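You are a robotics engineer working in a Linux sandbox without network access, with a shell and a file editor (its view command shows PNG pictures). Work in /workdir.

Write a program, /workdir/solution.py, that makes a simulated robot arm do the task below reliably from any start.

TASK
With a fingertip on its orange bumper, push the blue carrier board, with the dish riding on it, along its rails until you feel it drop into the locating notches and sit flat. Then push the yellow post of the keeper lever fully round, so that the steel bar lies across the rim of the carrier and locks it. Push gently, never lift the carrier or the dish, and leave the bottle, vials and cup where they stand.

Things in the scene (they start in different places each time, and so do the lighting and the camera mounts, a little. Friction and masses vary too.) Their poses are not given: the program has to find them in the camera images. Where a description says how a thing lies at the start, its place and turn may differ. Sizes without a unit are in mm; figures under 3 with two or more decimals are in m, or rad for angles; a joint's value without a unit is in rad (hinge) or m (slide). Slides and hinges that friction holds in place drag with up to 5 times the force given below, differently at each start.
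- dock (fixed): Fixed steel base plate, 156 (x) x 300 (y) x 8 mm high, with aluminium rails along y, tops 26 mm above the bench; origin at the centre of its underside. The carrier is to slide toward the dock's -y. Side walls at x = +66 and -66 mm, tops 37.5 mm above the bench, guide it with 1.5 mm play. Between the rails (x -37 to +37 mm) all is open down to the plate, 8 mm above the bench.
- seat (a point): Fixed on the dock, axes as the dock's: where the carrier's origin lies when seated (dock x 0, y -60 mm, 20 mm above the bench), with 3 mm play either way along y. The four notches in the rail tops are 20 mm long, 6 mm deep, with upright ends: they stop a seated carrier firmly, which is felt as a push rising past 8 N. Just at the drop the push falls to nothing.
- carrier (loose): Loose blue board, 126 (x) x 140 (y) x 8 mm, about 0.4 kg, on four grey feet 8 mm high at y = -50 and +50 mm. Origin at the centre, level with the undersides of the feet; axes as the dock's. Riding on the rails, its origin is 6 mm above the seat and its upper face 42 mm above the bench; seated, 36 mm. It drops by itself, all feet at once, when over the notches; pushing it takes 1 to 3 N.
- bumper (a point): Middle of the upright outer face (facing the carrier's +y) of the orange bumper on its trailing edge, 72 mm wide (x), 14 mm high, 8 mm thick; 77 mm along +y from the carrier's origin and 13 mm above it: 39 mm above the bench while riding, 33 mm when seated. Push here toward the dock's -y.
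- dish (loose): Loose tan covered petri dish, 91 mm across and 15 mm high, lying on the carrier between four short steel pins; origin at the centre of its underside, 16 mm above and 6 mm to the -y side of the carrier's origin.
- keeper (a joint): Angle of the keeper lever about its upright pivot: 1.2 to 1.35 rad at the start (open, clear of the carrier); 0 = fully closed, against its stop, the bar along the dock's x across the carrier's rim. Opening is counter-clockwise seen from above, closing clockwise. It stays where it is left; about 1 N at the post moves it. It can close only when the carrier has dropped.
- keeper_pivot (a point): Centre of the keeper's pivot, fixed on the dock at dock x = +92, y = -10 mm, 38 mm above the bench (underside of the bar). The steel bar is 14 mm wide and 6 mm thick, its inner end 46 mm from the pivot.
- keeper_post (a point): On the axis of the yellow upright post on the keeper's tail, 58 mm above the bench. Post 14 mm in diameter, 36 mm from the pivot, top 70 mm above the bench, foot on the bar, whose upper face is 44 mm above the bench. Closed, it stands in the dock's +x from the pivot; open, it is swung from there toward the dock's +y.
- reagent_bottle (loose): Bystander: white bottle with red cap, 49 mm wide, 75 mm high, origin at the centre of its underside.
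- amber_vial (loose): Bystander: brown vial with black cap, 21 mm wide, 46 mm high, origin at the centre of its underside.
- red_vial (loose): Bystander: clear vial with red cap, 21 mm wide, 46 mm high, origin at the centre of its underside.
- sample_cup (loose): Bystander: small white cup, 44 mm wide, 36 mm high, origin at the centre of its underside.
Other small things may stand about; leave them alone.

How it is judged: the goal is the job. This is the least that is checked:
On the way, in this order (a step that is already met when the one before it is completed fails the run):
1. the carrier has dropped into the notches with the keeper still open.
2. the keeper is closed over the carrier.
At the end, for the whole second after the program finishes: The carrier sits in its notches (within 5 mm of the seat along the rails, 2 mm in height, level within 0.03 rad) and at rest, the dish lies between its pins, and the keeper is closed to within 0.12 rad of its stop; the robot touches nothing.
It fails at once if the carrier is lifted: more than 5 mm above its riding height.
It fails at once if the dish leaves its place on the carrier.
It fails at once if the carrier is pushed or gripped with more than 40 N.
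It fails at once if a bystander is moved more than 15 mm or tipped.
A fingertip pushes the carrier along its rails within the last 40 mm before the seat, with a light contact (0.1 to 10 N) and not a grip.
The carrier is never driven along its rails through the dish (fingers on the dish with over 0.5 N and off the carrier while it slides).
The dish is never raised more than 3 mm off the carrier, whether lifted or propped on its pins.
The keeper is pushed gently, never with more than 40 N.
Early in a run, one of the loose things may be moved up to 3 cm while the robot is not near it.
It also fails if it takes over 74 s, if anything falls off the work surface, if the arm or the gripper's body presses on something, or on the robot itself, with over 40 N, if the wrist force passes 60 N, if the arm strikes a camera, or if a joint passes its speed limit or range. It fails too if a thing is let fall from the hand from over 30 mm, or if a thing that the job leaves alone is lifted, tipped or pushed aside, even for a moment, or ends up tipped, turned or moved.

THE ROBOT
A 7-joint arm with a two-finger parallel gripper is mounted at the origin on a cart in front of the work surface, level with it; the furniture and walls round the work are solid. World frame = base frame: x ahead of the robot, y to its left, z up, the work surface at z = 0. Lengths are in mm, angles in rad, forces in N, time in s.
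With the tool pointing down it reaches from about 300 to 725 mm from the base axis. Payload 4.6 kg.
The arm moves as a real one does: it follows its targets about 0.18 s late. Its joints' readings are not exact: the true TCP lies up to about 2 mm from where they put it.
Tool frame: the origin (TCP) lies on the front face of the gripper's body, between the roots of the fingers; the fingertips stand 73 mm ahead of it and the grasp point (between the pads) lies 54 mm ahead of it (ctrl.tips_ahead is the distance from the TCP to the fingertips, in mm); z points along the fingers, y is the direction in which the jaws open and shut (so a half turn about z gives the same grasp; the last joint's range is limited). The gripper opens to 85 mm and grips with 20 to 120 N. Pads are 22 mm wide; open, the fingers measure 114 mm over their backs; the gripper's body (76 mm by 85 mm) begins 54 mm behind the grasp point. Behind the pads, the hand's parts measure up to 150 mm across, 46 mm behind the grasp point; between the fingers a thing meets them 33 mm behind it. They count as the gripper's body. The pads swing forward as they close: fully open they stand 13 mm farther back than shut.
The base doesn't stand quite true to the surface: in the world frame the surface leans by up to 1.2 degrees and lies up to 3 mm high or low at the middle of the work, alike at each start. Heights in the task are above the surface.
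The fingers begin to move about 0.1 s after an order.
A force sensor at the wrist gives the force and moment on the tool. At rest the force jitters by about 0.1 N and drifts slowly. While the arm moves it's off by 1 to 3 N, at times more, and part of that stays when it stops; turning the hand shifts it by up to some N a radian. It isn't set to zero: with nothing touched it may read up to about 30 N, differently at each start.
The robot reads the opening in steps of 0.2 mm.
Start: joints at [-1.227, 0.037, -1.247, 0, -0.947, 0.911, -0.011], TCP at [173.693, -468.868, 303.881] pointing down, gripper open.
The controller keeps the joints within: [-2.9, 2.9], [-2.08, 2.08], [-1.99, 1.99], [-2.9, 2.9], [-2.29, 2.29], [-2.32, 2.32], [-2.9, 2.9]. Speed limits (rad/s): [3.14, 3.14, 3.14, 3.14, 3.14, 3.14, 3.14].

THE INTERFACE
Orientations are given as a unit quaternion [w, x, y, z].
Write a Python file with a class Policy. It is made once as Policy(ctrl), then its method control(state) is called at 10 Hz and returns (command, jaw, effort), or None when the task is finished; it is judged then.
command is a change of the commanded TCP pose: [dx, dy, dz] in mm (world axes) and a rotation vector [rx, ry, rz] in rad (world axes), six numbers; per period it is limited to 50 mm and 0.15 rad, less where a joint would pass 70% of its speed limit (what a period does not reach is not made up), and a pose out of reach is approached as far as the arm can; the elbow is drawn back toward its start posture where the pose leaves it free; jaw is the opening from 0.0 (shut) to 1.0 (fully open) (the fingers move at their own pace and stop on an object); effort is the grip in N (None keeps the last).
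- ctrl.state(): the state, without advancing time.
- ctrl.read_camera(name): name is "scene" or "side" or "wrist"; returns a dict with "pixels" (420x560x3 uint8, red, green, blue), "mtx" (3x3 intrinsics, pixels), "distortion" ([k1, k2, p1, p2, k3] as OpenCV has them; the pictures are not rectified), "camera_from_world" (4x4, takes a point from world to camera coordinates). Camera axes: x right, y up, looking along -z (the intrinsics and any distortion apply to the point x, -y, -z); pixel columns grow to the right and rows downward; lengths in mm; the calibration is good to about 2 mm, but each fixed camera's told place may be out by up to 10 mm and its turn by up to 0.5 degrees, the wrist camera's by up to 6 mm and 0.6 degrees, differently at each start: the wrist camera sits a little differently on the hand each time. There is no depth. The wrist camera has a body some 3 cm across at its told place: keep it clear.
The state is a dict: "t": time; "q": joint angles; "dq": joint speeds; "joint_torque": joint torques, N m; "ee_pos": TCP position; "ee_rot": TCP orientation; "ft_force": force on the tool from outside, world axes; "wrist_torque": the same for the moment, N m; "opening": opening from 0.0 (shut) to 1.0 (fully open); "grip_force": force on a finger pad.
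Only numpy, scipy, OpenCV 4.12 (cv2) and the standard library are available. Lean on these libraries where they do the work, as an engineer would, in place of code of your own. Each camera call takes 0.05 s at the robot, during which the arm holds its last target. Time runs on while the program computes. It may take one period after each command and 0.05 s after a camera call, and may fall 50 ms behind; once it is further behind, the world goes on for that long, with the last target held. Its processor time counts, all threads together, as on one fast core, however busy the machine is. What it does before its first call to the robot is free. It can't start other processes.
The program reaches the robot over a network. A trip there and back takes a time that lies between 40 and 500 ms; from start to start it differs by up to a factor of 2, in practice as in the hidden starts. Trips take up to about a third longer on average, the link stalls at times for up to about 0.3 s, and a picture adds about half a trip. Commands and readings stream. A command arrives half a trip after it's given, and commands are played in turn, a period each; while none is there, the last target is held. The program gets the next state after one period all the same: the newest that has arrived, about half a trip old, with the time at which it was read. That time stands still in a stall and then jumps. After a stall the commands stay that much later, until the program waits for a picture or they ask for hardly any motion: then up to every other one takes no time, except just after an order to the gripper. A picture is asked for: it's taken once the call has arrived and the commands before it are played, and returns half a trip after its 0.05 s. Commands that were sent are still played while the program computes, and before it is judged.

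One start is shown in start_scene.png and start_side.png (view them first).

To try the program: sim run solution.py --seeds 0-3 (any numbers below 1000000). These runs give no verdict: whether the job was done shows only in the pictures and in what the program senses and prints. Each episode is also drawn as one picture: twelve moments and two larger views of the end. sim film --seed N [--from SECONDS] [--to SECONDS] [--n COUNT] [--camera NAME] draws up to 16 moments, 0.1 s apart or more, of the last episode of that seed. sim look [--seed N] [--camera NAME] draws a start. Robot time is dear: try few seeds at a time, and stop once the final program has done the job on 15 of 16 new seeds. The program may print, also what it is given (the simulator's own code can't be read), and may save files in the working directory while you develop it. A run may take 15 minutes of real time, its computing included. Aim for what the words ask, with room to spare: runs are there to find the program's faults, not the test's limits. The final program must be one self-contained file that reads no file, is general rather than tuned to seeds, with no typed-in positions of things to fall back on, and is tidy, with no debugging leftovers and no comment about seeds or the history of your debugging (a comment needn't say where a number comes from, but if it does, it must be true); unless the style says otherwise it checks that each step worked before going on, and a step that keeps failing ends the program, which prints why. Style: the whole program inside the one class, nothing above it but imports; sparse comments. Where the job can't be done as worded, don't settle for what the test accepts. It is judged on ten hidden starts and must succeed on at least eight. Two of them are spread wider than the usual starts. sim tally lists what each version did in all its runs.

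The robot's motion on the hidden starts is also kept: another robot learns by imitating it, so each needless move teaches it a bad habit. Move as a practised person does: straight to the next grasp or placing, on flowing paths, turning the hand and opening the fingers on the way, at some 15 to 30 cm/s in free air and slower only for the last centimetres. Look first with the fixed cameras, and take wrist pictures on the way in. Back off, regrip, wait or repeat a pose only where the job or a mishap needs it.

View /workdir/start_scene.png

View /workdir/start_side.png

```bash
cd /workdir; ls -la; sim --help; sim run --help; sim look --help; sim film --help; nproc; python3 -V
```

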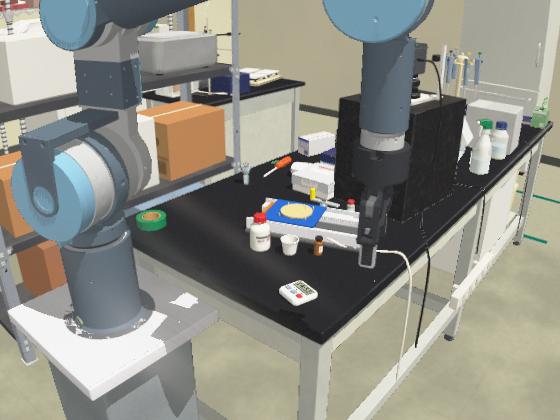

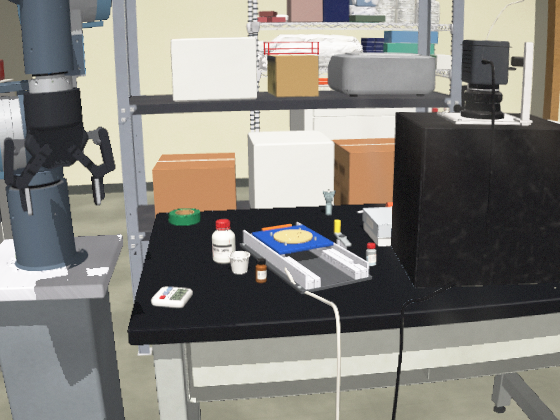

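```text
total 692
drwxr-xr-x  3 agent agent   4096 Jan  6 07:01 .
drwxr-xr-x 23 root  root    4096 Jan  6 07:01 ..
drwxr-xr-x  2 agent agent   4096 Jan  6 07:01 pics
-rw-r--r--  1 agent agent 342943 Jan  1  1970 start_scene.png
-rw-r--r--  1 agent agent 350873 Jan  1  1970 start_side.png
usage: sim [-h] {run,look,film,tally} ...

positional arguments:
  {run,look,film,tally}

options:
  -h, --help            show this help message and exit
usage: sim run [-h] [--seeds SEEDS] [--film] program

positional arguments:
  program

options:
  -h, --help     show this help message and exit
  --seeds SEEDS
  --film
usage: sim look [-h] [--seed SEED] [--camera CAMERA]

options:
  -h, --help       show this help message and exit
  --seed SEED
  --camera CAMERA
usage: sim film [-h] [--seed SEED] [--from START] [--to STOP] [--n N]
                [--camera CAMERA]

options:
  -h, --help       show this help message and exit
  --seed SEED
  --from START
  --to STOP
  --n N
  --camera CAMERA
4
Python 3.13.15
```

```bash
cd /workdir; for s in 0 1 2; do sim look --seed $s; done; sim look --seed 0 --camera wrist; ls pics; python3 -c "import matplotlib; print(matplotlib.__version__)"; pip list 2>/dev/null
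```

```text
picture: /workdir/pics/look_1.png
picture: /workdir/pics/look_2.png
picture: /workdir/pics/look_3.png
picture: /workdir/pics/look_4.png
look_1.png
look_2.png
look_3.png
look_4.png
Traceback (most recent call last):
  File "<string>", line 1, in <module>
    import matplotlib; print(matplotlib.__version__)
    ^^^^^^^^^^^^^^^^^
ModuleNotFoundError: No module named 'matplotlib'
```

View /workdir/pics/look_1.png

View /workdir/pics/look_2.png

View /workdir/pics/look_3.png

View /workdir/pics/look_4.png

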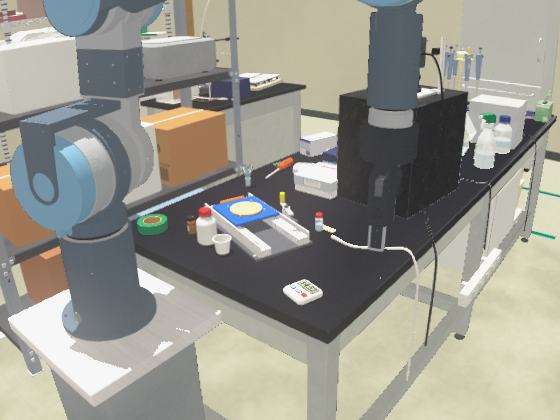

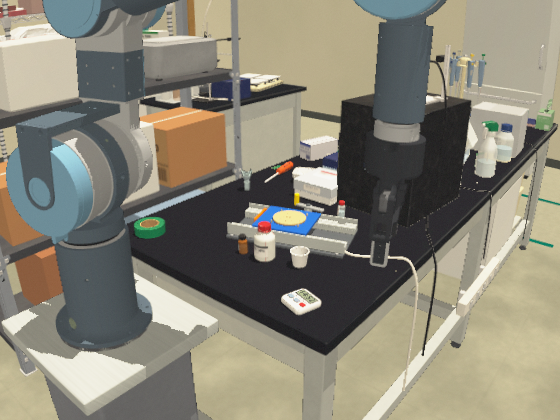

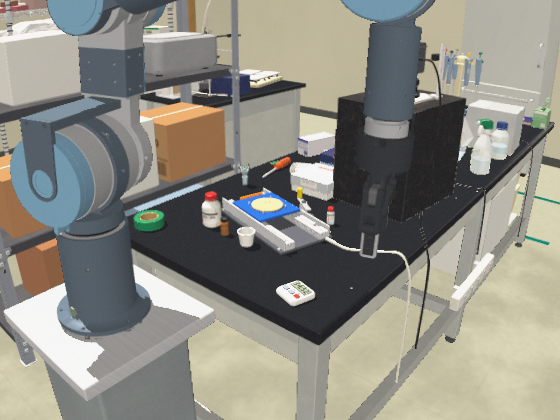

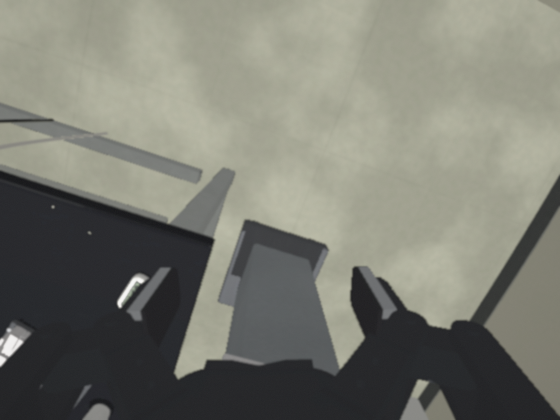

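```bash
cd /workdir; mkdir -p dev; cat > dev/probe.py <<'E'
import numpy as np, pickle, time
class Policy:
    def __init__(s, ctrl):
        s.c=ctrl
    def control(s, st):
        np.set_printoptions(precision=3,suppress=True)
        d={'state':st}
        for n in ('scene','side','wrist'):
            d[n]=s.c.read_camera(n)
            print(n, s.c.state()['t'], d[n]['mtx'].ravel(), d[n]['distortion'], np.linalg.inv(d[n]['camera_from_world']), list(d[n]))
        print(st, s.c.tips_ahead, [a for a in dir(s.c) if a[0]!='_'])
        pickle.dump(d,open('/workdir/dev/probe_%d.pkl'%(time.time()*1000%1e9),'wb'))
        return None
E
sim run dev/probe.py --seeds 0-3; ls dev pics
```

```text
seed 0: ran (2.02 s)
  peaks (forces smoothed over 0.04 s; joint_speed as a share of its limit): {'wrist_N': 0.05, 'joint_speed': 0.0}
  printed:
    scene 0.175 [500.946   0.    276.617   0.    500.946 206.906   0.      0.      1.   ] [-0.182  0.     0.     0.     0.   ] [[   0.627    0.314   -0.713 -405.325]
     [  -0.779    0.235   -0.582 -757.562]
     [  -0.015    0.92     0.392  560.176]
     [   0.       0.       0.       1.   ]] ['pixels', 'mtx', 'distortion', 'camera_from_world']
    side 0.4083 [611.576   0.    277.303   0.    611.576 214.87    0.      0.      1.   ] [-0.216  0.     0.     0.     0.   ] [[    0.991     0.043    -0.123   335.705]
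     [   -0.13      0.287    -0.949 -1259.69 ]
     [   -0.006     0.957     0.29    448.747]
     [    0.        0.        0.        1.   ]] ['pixels', 'mtx', 'distortion', 'camera_from_world']
    wrist 0.6417 [290.647   0.    275.822   0.    290.647 209.869   0.      0.      1.   ] [-0.04  0.    0.    0.    0.  ] [[  -0.938    0.332    0.099  192.518]
     [  -0.347   -0.899   -0.268 -538.026]
     [  -0.      -0.286    0.958  373.971]
     [   0.       0.       0.       1.   ]] ['pixels', 'mtx', 'distortion', 'camera_from_world']
    {'t': 0.0, 'q': array([-1.227,  0.037, -1.247,  0.   , -0.947,  0.911, -0.011]), 'dq': array([-0.001, -0.001, -0.001, -0.   ,  0.001,  0.002,  0.   ]), 'joint_torque': array([ -0.648, -56.527,  48.338,  -2.593,   5.204,   0.058,   0.005]), 'ee_pos': array([ 173.667, -468.718,  303.651]), 'ee_rot': array([-0.   ,  0.821, -0.571, -0.   ]), 'ft_force': array([  6.294,  12.261, -20.548]), 'wrist_torque': array([ 0.404, -0.02 ,  0.11 ]), 'grip_force': 0.0, 'opening': 0.9994379391100702} 72.6 ['MotionError', 'read_camera', 'state', 'tips_ahead']
seed 1: ran (2.02 s)
  peaks (forces smoothed over 0.04 s; joint_speed as a share of its limit): {'wrist_N': 0.05, 'joint_speed': 0.0}
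  printed:
    scene 0.175 [500.946   0.    276.617   0.    500.946 206.906   0.      0.      1.   ] [-0.182  0.     0.     0.     0.   ] [[   0.635    0.293   -0.715 -387.404]
     [  -0.773    0.257   -0.58  -738.018]
     [   0.013    0.921    0.389  559.188]
     [   0.       0.       0.       1.   ]] ['pixels', 'mtx', 'distortion', 'camera_from_world']
    side 0.375 [611.576   0.    277.303   0.    611.576 214.87    0.      0.      1.   ] [-0.216  0.     0.     0.     0.   ] [[    0.993     0.031    -0.113   352.959]
     [   -0.117     0.323    -0.939 -1254.924]
     [    0.007     0.946     0.325   472.716]
     [    0.        0.        0.        1.   ]] ['pixels', 'mtx', 'distortion', 'camera_from_world']
    wrist 0.6667 [290.647   0.    275.822   0.    290.647 209.869   0.      0.      1.   ] [-0.04  0.    0.    0.    0.  ] [[  -0.938    0.332    0.099  192.517]
     [  -0.347   -0.899   -0.268 -538.027]
     [  -0.      -0.286    0.958  373.978]
     [   0.       0.       0.       1.   ]] ['pixels', 'mtx', 'distortion', 'camera_from_world']
    {'t': 0.0, 'q': array([-1.227,  0.037, -1.247,  0.   , -0.947,  0.911, -0.011]), 'dq': array([-0.001, -0.001,  0.001,  0.001,  0.001,  0.001,  0.001]), 'joint_torque': array([ -0.648, -56.522,  48.34 ,  -2.586,   5.21 ,   0.06 ,   0.005]), 'ee_pos': array([ 173.666, -468.716,  303.649]), 'ee_rot': array([-0.   ,  0.821, -0.571, -0.   ]), 'ft_force': array([  1.871, -11.572,  -5.295]), 'wrist_torque': array([ 0.032, -0.013,  0.024]), 'grip_force': 0.0, 'opening': 0.9994379391100702} 72.6 ['MotionError', 'read_camera', 'state', 'tips_ahead']
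seed 2: ran (2.22 s)
  peaks (forces smoothed over 0.04 s; joint_speed as a share of its limit): {'wrist_N': 0.05, 'joint_speed': 0.0}
  printed:
    scene 0.2667 [500.946   0.    276.617   0.    500.946 206.906   0.      0.      1.   ] [-0.182  0.     0.     0.     0.   ] [[   0.636    0.294   -0.713 -411.356]
     [  -0.772    0.265   -0.579 -754.603]
     [   0.019    0.918    0.395  564.668]
     [   0.       0.       0.       1.   ]] ['pixels', 'mtx', 'distortion', 'camera_from_world']
    side 0.55 [611.576   0.    277.303   0.    611.576 214.87    0.      0.      1.   ] [-0.216  0.     0.     0.     0.   ] [[    0.993     0.03     -0.117   359.221]
     [   -0.121     0.287    -0.95  -1257.545]
     [    0.005     0.957     0.289   468.646]
     [    0.        0.        0.        1.   ]] ['pixels', 'mtx', 'distortion', 'camera_from_world']
    wrist 0.8333 [290.647   0.    275.822   0.    290.647 209.869   0.      0.      1.   ] [-0.04  0.    0.    0.    0.  ] [[  -0.938    0.332    0.099  192.505]
     [  -0.347   -0.899   -0.268 -538.023]
     [  -0.      -0.286    0.958  373.991]
     [   0.       0.       0.       1.   ]] ['pixels', 'mtx', 'distortion', 'camera_from_world']
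    {'t': 0.0, 'q': array([-1.227,  0.037, -1.247,  0.   , -0.947,  0.911, -0.011]), 'dq': array([ 0.001, -0.   ,  0.001, -0.001,  0.001, -0.   ,  0.   ]), 'joint_torque': array([ -0.648, -56.527,  48.332,  -2.593,   5.206,   0.058,  -0.001]), 'ee_pos': array([ 173.668, -468.714,  303.649]), 'ee_rot': array([-0.   ,  0.821, -0.571, -0.   ]), 'ft_force': array([ -0.469,  -4.506, -17.603]), 'wrist_torque': array([ 0.102, -0.261,  0.063]), 'grip_force': 0.0, 'opening': 0.9994379391100702} 72.6 ['MotionError', 'read_camera', 'state', 'tips_ahead']
seed 3: ran (1.97 s)
  peaks (forces smoothed over 0.04 s; joint_speed as a share of its limit): {'wrist_N': 0.05, 'joint_speed': 0.0}
  printed:
    scene 0.1667 [500.946   0.    276.617   0.    500.946 206.906   0.      0.      1.   ] [-0.182  0.     0.     0.     0.   ] [[   0.655    0.269   -0.706 -400.587]
     [  -0.754    0.288   -0.59  -741.987]
     [   0.044    0.919    0.392  569.321]
     [   0.       0.       0.       1.   ]] ['pixels', 'mtx', 'distortion', 'camera_from_world']
    side 0.3667 [611.576   0.    277.303   0.    611.576 214.87    0.      0.      1.   ] [-0.216  0.     0.     0.     0.   ] [[    0.991    -0.006    -0.134   334.918]
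     [   -0.125     0.316    -0.94  -1258.239]
     [    0.048     0.949     0.312   465.598]
     [    0.        0.        0.        1.   ]] ['pixels', 'mtx', 'distortion', 'camera_from_world']
    wrist 0.625 [290.647   0.    275.822   0.    290.647 209.869   0.      0.      1.   ] [-0.04  0.    0.    0.    0.  ] [[  -0.938    0.332    0.099  192.514]
     [  -0.347   -0.899   -0.268 -538.025]
     [  -0.      -0.286    0.958  373.974]
     [   0.       0.       0.       1.   ]] ['pixels', 'mtx', 'distortion', 'camera_from_world']
    {'t': 0.0, 'q': array([-1.227,  0.037, -1.247,  0.   , -0.947,  0.911, -0.011]), 'dq': array([ 0.   ,  0.   , -0.001, -0.001, -0.   , -0.002,  0.   ]), 'joint_torque': array([ -0.643, -56.524,  48.335,  -2.598,   5.206,   0.062,   0.006]), 'ee_pos': array([ 173.668, -468.717,  303.649]), 'ee_rot': array([-0.   ,  0.821, -0.571, -0.   ]), 'ft_force': array([ 5.752, -0.089,  0.408]), 'wrist_torque': array([-0.007, -0.077,  0.042]), 'grip_force': 0.0, 'opening': 0.9994379391100702} 72.6 ['MotionError', 'read_camera', 'state', 'tips_ahead']
4 run
dev:
probe.py
probe_218981653.pkl
probe_218981817.pkl
probe_218981971.pkl
probe_218983123.pkl

pics:
look_1.png
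look_2.png
look_3.png
look_4.png
```

```bash
cd /workdir; cat > dev/v.py <<'E'
import pickle,glob,cv2,numpy as np
from scipy.spatial.transform import Rotation as R
np.set_printoptions(precision=3,suppress=True)
def proj(im,P):
    T=im['camera_from_world'];p=(np.atleast_2d(P)@T[:3,:3].T+T[:3,3])*[1,-1,-1]
    return cv2.projectPoints(p,np.zeros(3),np.zeros(3),im['mtx'],np.array(im['distortion']))[0][:,0]
def back(im,uv,z):
    T=np.linalg.inv(im['camera_from_world']);n=cv2.undistortPoints(np.array(uv,float).reshape(-1,1,2),im['mtx'],np.array(im['distortion']))[:,0]
    d=np.c_[n[:,0],-n[:,1],-np.ones(len(n))]@T[:3,:3].T
    return T[:3,3]+d*((z-T[2,3])/d[:,2:])
if __name__=='__main__':
  rows=[]
  for f in sorted(glob.glob('dev/probe_*.pkl')):
    d=pickle.load(open(f,'rb'));r=[]
    for n in('scene','side'):
        u,v=proj(d[n],[470,0,30])[0].astype(int)
        r.append(cv2.resize(d[n]['pixels'][v-45:v+55,u-100:u+100,::-1],None,fx=4,fy=4,interpolation=cv2.INTER_CUBIC))
    rows.append(np.hstack(r))
  cv2.imwrite('dev/a.png',np.vstack(rows))
  st=d['state'];q=st['ee_rot'];Rm=R.from_quat(q,scalar_first=True).as_matrix();T=np.eye(4);T[:3,:3]=Rm;T[:3,3]=st['ee_pos']
  print(Rm);print(np.linalg.inv(T)@np.linalg.inv(d['wrist']['camera_from_world']))
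  print(back(d['side'],[[415,282],[559,280],[150,207],[133,312]],0))
  print(back(d['scene'],[[400,215],[342,190],[462,178]],0))
  print(proj(d['side'],[[650,-150,z] for z in (0,200,300,400)]))
E
python3 dev/v.py
```

View /workdir/dev/a.png

```text
[[ 0.347 -0.938 -0.   ]
 [-0.938 -0.347  0.001]
 [-0.001 -0.    -1.   ]]
[[ -0.001   0.958   0.285  71.495]
 [  1.      0.001   0.      6.4  ]
 [  0.      0.285  -0.958 -70.37 ]
 [  0.      0.      0.      1.   ]]
[[ 747.687 -255.398   -0.   ]
 [1060.926 -265.141    0.   ]
 [ 223.167  198.265    0.   ]
 [ 234.286 -361.948    0.   ]]
[[ 842.795 -170.263    0.   ]
 [ 883.543   61.719    0.   ]
 [1323.867 -172.935    0.   ]]
[[352.148 261.092]
 [361.115 164.669]
 [365.553 113.034]
 [369.86   59.615]]
```

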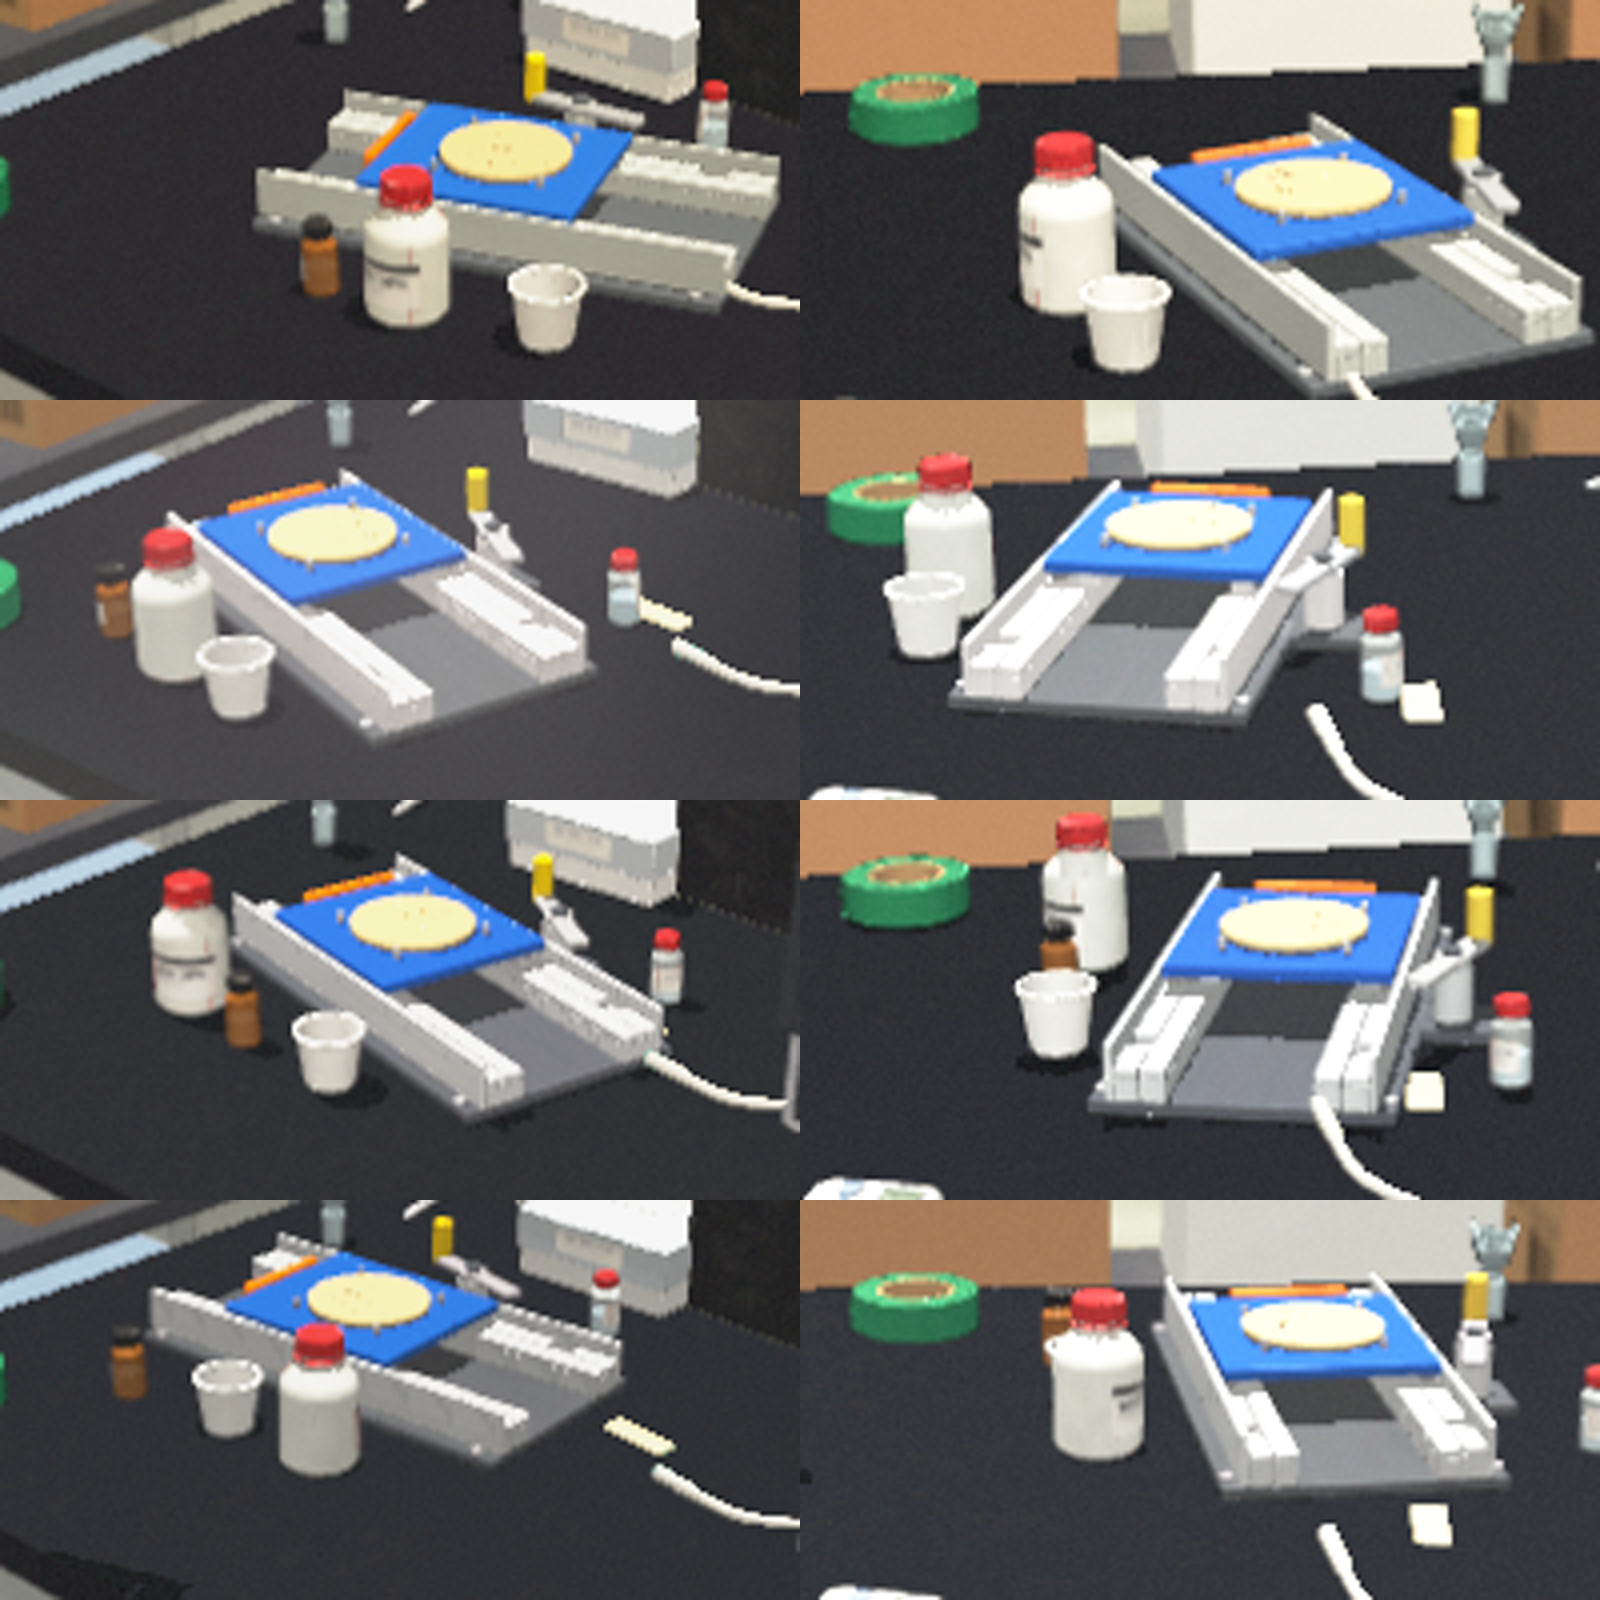

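```bash
cd /workdir; cat > dev/v2.py <<'E'
from v import *
rows=[]
for f in sorted(glob.glob('dev/probe_*.pkl')):
    d=pickle.load(open(f,'rb'));r=[]
    xs,ys=np.meshgrid(np.arange(200,900,2.),np.arange(350,-350,-2.))
    for n in('scene','side'):
        uv=proj(d[n],np.c_[xs.ravel(),ys.ravel(),np.full(xs.size,42.)]).reshape(*xs.shape,2).astype('f')
        r.append(cv2.remap(d[n]['pixels'],uv[...,0],uv[...,1],cv2.INTER_LINEAR)[...,::-1])
        hsv=cv2.cvtColor(d[n]['pixels'],cv2.COLOR_RGB2HSV)
        for nm,lo,hi in(('blue',(98,130,70),(120,255,255)),('orange',(7,150,110),(19,255,255)),('yellow',(21,140,100),(34,255,255))):
            k,lab,s,c=cv2.connectedComponentsWithStats(cv2.inRange(hsv,lo,hi))
            for i in range(1,k):
                p=back(d[n],c[i],42)[0]
                if s[i,4]>5 and 250<p[0]<750 and abs(p[1])<300: print(n,nm,s[i,4],p.round(),np.median(hsv[lab==i],0))
    r.append(cv2.resize(d['wrist']['pixels'][...,::-1],(466,350)))
    rows.append(np.hstack(r));print()
cv2.imwrite('dev/a.png',np.vstack(rows))
E
python3 dev/v2.py
```

View /workdir/dev/a.png

```text
scene blue 726 [514. -46.  42.] [107. 195. 232.]
scene orange 44 [499.  37.  42.] [ 15.5 203.5 245. ]
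scene orange 96 [340. -52.  42.] [ 14. 166. 132.]
scene yellow 62 [645.  31.  42.] [ 24.  235.5 217. ]
side blue 921 [518. -77.  42.] [107. 180. 246.]
side orange 65 [493.  21.  42.] [ 15. 176. 254.]
side yellow 82 [622.  38.  42.] [ 25.  167.  242.5]

scene blue 669 [462.  57.  42.] [107. 165. 244.]
scene orange 50 [507. 149.  42.] [ 15. 187. 245.]
scene orange 13 [333. 124.  42.] [ 13. 159. 172.]
scene yellow 50 [604.  46.  42.] [ 24. 173. 212.]
side blue 680 [463.  32.  42.] [105. 171. 254.]
side orange 64 [493. 140.  42.] [ 15.  168.5 253. ]
side yellow 65 [563.  62.  42.] [ 26. 166. 231.]

scene blue 704 [508.  28.  42.] [108. 193. 239.]
scene orange 60 [549. 118.  42.] [ 15.  219.  243.5]
scene orange 36 [363.  38.  42.] [ 13. 176. 138.]
scene orange 37 [335.   8.  42.] [ 13. 156. 131.]
scene yellow 48 [653.  28.  42.] [ 24.  227.  213.5]
side blue 758 [525.  24.  42.] [108. 177. 252.]
side orange 81 [551. 135.  42.] [ 13. 173. 248.]
side orange 42 [392.  19.  42.] [ 13.  164.5 148. ]
side yellow 80 [639.  73.  42.] [ 25.  169.  228.5]

scene blue 604 [519.  77.  42.] [107. 196. 234.]
scene orange 31 [519. 162.  42.] [ 16. 218. 245.]
scene orange 22 [358. 135.  42.] [ 14.  180.5 151.5]
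scene yellow 50 [662. 133.  42.] [ 24.  215.5 170. ]
side blue 622 [530.  26.  42.] [106. 172. 253.]
side blue 6 [562. 117.  42.] [105.  171.5 253. ]
side orange 57 [536. 136.  42.] [ 15. 170. 254.]
side orange 35 [391.  76.  42.] [ 13. 161. 170.]
side yellow 50 [644. 123.  42.] [ 23. 171. 206.]
side yellow 9 [511. 137.  42.] [ 21. 145. 255.]
```

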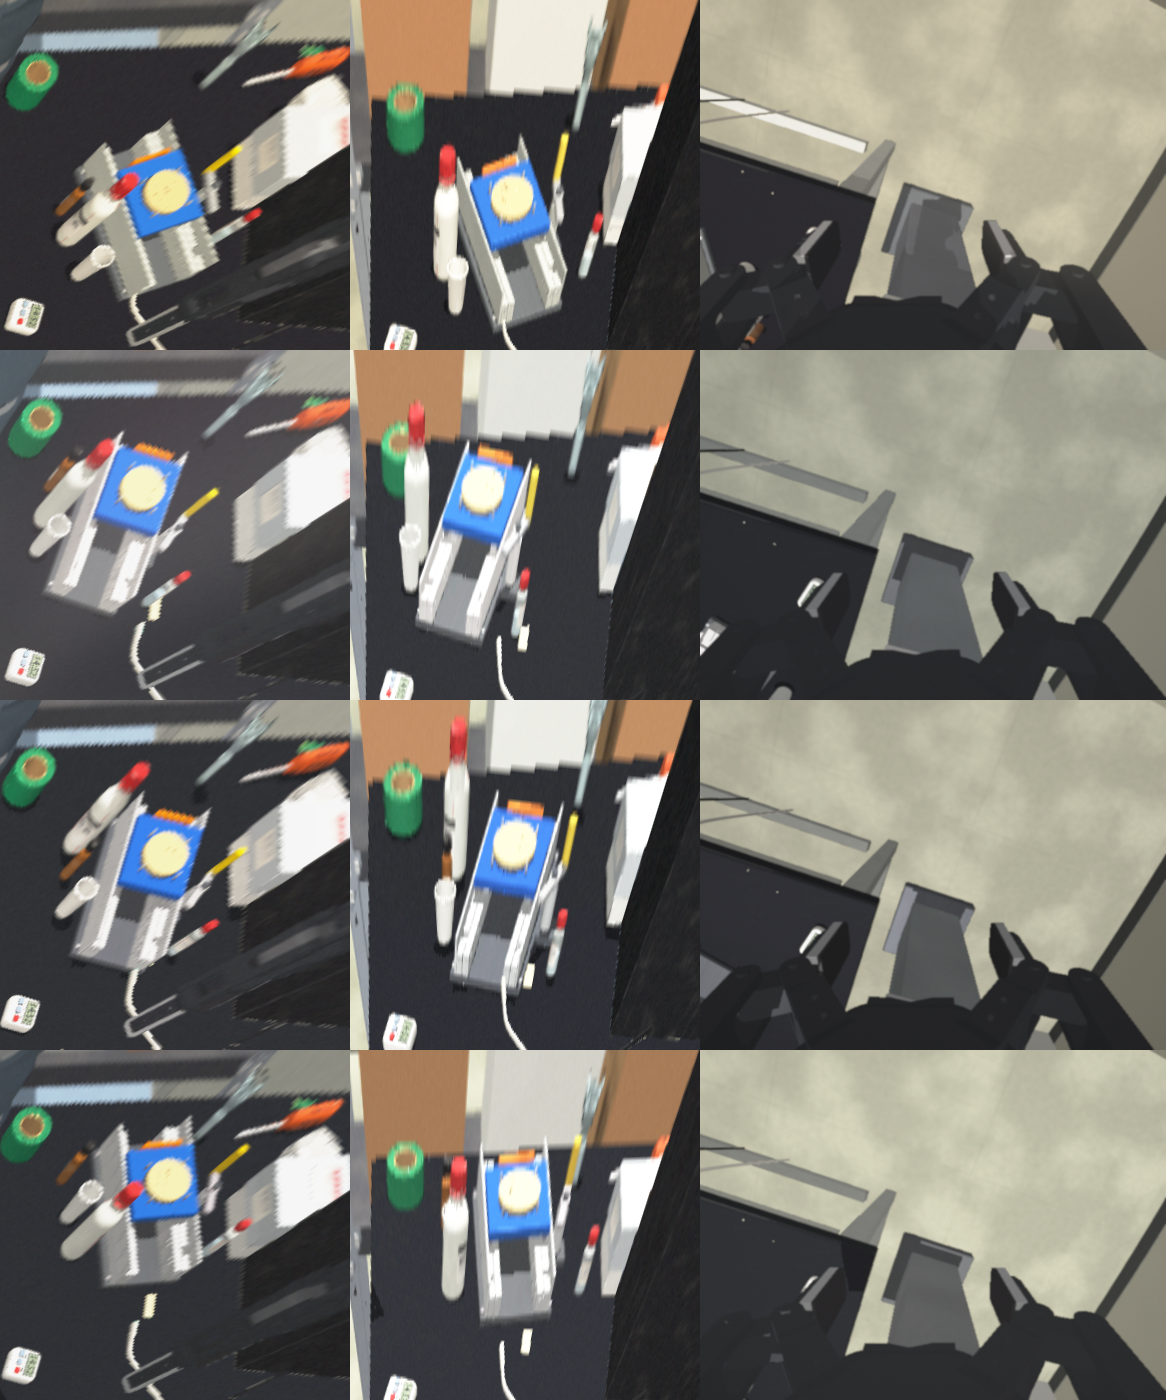

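```bash
cd /workdir; cat > solution.py <<'E'
import cv2
import numpy as np
from scipy.interpolate import BPoly
from scipy.optimize import least_squares
from scipy.spatial.transform import Rotation


class Policy:
    """Pushes the carrier into its notches, then sweeps the keeper shut, with the back of one finger."""

    class Failure(Exception):
        pass

    DT = 0.1
    ACCEL = 500.0

    # Dock frame, mm; heights are above the bench.
    SEAT_Y, SEAT_PLAY = -60.0, 3.0
    RIDING_TOP, SEATED_TOP = 42.0, 36.0
    CARRIER_HALF = np.array([63.0, 70.0])
    BUMPER_Y = 77.0
    PIVOT = np.array([92.0, -10.0])
    POST_ARM, POST_RADIUS, POST_FOOT, POST_TOP = 36.0, 7.0, 44.0, 70.0
    KEEPER_OPEN = 1.275

    FINGER_BACK = 9.0
    BUMPER_TIP_Z, POST_TIP_Z = 27.0, 53.0

    BLUE = ((98, 120, 60), (120, 255, 255))
    ORANGE = ((7, 140, 130), (19, 255, 255))
    YELLOW = ((21, 130, 90), (34, 255, 255))

    def __init__(self, ctrl):
        cv2.setNumThreads(1)
        self.ctrl = ctrl
        self.state = None
        self.steps = self.run()

    def control(self, state):
        self.state = state
        try:
            return next(self.steps, None)
        except self.Failure as why:
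            print("Stopped:", why)
            return None

    def run(self):
        self.tip, self.yaw = self.measured_pose()
        self.speed = 0.0
        self.first_look()
        yield from self.glide([self.tip + 0.0, self.world(-5, self.slide + 35, 160)], 0.0, 300, 60)
        self.views = []
        self.ctrl.read_camera("wrist")
        yield from self.glide([self.world(60, 30, 130)], 0.8, 200, 0)
        self.ctrl.read_camera("wrist")
        yield from self.glide([self.world(80, 30, 110)], 1.27, 200, 0)
        for _ in range(5):
            yield self.step(self.tip, self.yaw)
        self.ctrl.read_camera("wrist")
        yield from self.glide([self.world(110, 10, 130)], 0., 200, 0)
        self.ctrl.read_camera("wrist")

    # Motion

    def measured_pose(self):
        axes = Rotation.from_quat(np.roll(self.state["ee_rot"], -1)).as_matrix()
        tip = self.state["ee_pos"] + self.ctrl.tips_ahead * axes[:, 2]
        return tip, np.arctan2(axes[1, 0], axes[0, 0])

    def step(self, tip, yaw):
        command = np.r_[tip - self.tip, 0.0, 0.0, yaw - self.yaw]
        self.tip, self.yaw = np.array(tip), yaw
        return command, 0.0, 20.0

    def glide(self, points, turn, top_speed, end_speed):
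        """Follows the Bezier curve from the present target by the given control points."""
        u = np.linspace(0, 1, 100)
        path = BPoly(np.array([self.tip, *points])[:, None], [0, 1])(u)
        yaws = self.yaw + (self.dock[3] + turn - self.yaw) * u * u * (3 - 2 * u)
        yield from self.follow(path, yaws, top_speed, end_speed)

    def follow(self, path, yaws, top_speed, end_speed):
        lengths = np.maximum(np.linalg.norm(np.diff(path, axis=0), axis=1), 1e-6)
        s = np.r_[0, np.cumsum(lengths)]
        speeds = np.sqrt(np.minimum(self.speed ** 2 + 2 * self.ACCEL * s, end_speed ** 2 + 2 * self.ACCEL * (s[-1] - s)))
        speeds = np.minimum(speeds, top_speed)
        spans = np.maximum(2 * lengths / (speeds[1:] + speeds[:-1]), np.abs(np.diff(yaws)) / 1.3)
        times = np.r_[0, np.cumsum(spans)]
        for t in np.linspace(0, times[-1], int(np.ceil(times[-1] / self.DT)) + 1)[1:]:
            yield self.step(np.array([np.interp(t, times, c) for c in path.T]), np.interp(t, times, yaws))
        self.speed = end_speed

    # Vision

    def world(self, x, y, z):
        return self.dock[:3] + Rotation.from_euler("z", self.dock[3]).apply([x, y, z])

    @staticmethod
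    def rays(picture, pixels):
        pose = np.linalg.inv(picture["camera_from_world"])
        flat = cv2.undistortPoints(np.array(pixels, float).reshape(-1, 1, 2), np.array(picture["mtx"]), np.array(picture["distortion"]))[:, 0]
        return pose[:3, 3], np.c_[flat[:, 0], -flat[:, 1], -np.ones(len(flat))] @ pose[:3, :3].T

    def on_plane(self, picture, pixels, z):
        eye, rays = self.rays(picture, pixels)
        return (eye + rays * (z - eye[2]) / np.minimum(rays[:, 2:], -1e-3))[:, :2]

    def blobs(self, picture, colour, z):
        mask = cv2.inRange(cv2.cvtColor(picture["pixels"], cv2.COLOR_RGB2HSV), *colour)
        contours, _ = cv2.findContours(mask, cv2.RETR_EXTERNAL, cv2.CHAIN_APPROX_NONE)
        return [(c[:, 0], self.on_plane(picture, c, z).astype(np.float32)) for c in contours if len(c) >= 8]

    def first_look(self):
        found = []
        for name in ("scene", "side"):
            picture = self.ctrl.read_camera(name)
            for _, flat in self.blobs(picture, self.BLUE, self.RIDING_TOP):
                centre, size, _ = cv2.minAreaRect(flat)
                if 250 < np.hypot(*centre) < 800 and min(size) > 90 and max(size) < 200:
                    for _, bar in self.blobs(picture, self.ORANGE, self.RIDING_TOP):
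                        away = bar.mean(0) - centre
                        if 55 < np.hypot(*away) < 115:
                            found.append([*centre, 0, np.arctan2(-away[0], away[1])])
        print(np.round(found, 2))
        self.dock = np.mean(found, 0)
        self.slide = 40.0
        self.dock[:3] = self.world(0, -self.slide, 0)
E
cat > dev/wrap.py <<'E'


import pickle, time
Base = Policy
class Rec:
    def __init__(s, c, log): s.c=c; s.log=log; s.tips_ahead=c.tips_ahead
    def state(s): return s.c.state()
    def read_camera(s, n):
        p=s.c.read_camera(n); s.log['pics'].append((n,len(s.log['rows']),p)); return p
class Policy(Base):
    def __init__(s, c):
        s.log={'pics':[],'rows':[]}; Base.__init__(s, Rec(c,s.log))
    def control(s, st):
        t0=time.process_time()
        try: out=Base.control(s, st)
        except Exception:
            import traceback; print(traceback.format_exc()); out=None
        s.log['rows'].append(dict(st, tip=s.tip.copy(), yaw=s.yaw, dock=np.array(getattr(s,'dock',np.zeros(4))), meas=s.measured_pose(), cpu=time.process_time()-t0))
        if out is None:
            f='/workdir/dev/log_%d.pkl'%(time.time()*1000%1e9); pickle.dump(s.log,open(f,'wb')); print('LOG',f)
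        return out
E
cat > dev/go.sh <<'E'
cd /workdir; cat solution.py dev/wrap.py > dev/trial.py; sim run dev/trial.py --seeds $1 | tee dev/last.txt
python3 - <<'P'
import re,os
s=None
for l in open('/workdir/dev/last.txt'):
    m=re.match(r'seed (\d+)',l)
    if m:s=m[1]
    if 'LOG' in l: os.rename(l.split()[-1],f'/workdir/dev/s{s}.pkl')
P
E
bash dev/go.sh 0-1
cat > dev/pics.py <<'E'
import sys,pickle,cv2,numpy as np
rows=[[p['pixels'][...,::-1] for n,i,p in pickle.load(open(f'dev/s{s}.pkl','rb'))['pics'] if n=='wrist'] for s in sys.argv[1:]]
k=max(map(len,rows))
cv2.imwrite('dev/a.png',np.vstack([np.hstack(r+[r[0]*0]*(k-len(r))) for r in rows]))
E
python3 dev/pics.py 0 1
```

View /workdir/dev/a.png

```text
seed 0: ran (8.87 s)
  peaks (forces smoothed over 0.04 s; joint_speed as a share of its limit): {'wrist_N': 0.64, 'joint_speed': 0.4}
  printed:
    [[ 4.7411e+02  6.8340e+01  0.0000e+00 -3.9000e-01]
     [ 4.6440e+02  5.2970e+01  0.0000e+00 -3.0000e-01]]
    LOG /workdir/dev/log_219213246.pkl
seed 1: ran (8.55 s)
  peaks (forces smoothed over 0.04 s; joint_speed as a share of its limit): {'wrist_N': 0.65, 'joint_speed': 0.4}
  printed:
    [[ 5.1989e+02 -3.6780e+01  0.0000e+00  2.7000e-01]
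     [ 5.2045e+02 -6.0200e+01  0.0000e+00  2.8000e-01]]
    LOG /workdir/dev/log_219213371.pkl
seed 0 drawn, picture: /workdir/pics/film_6_0.png
seed 1 drawn, picture: /workdir/pics/film_6_1.png
2 run
```

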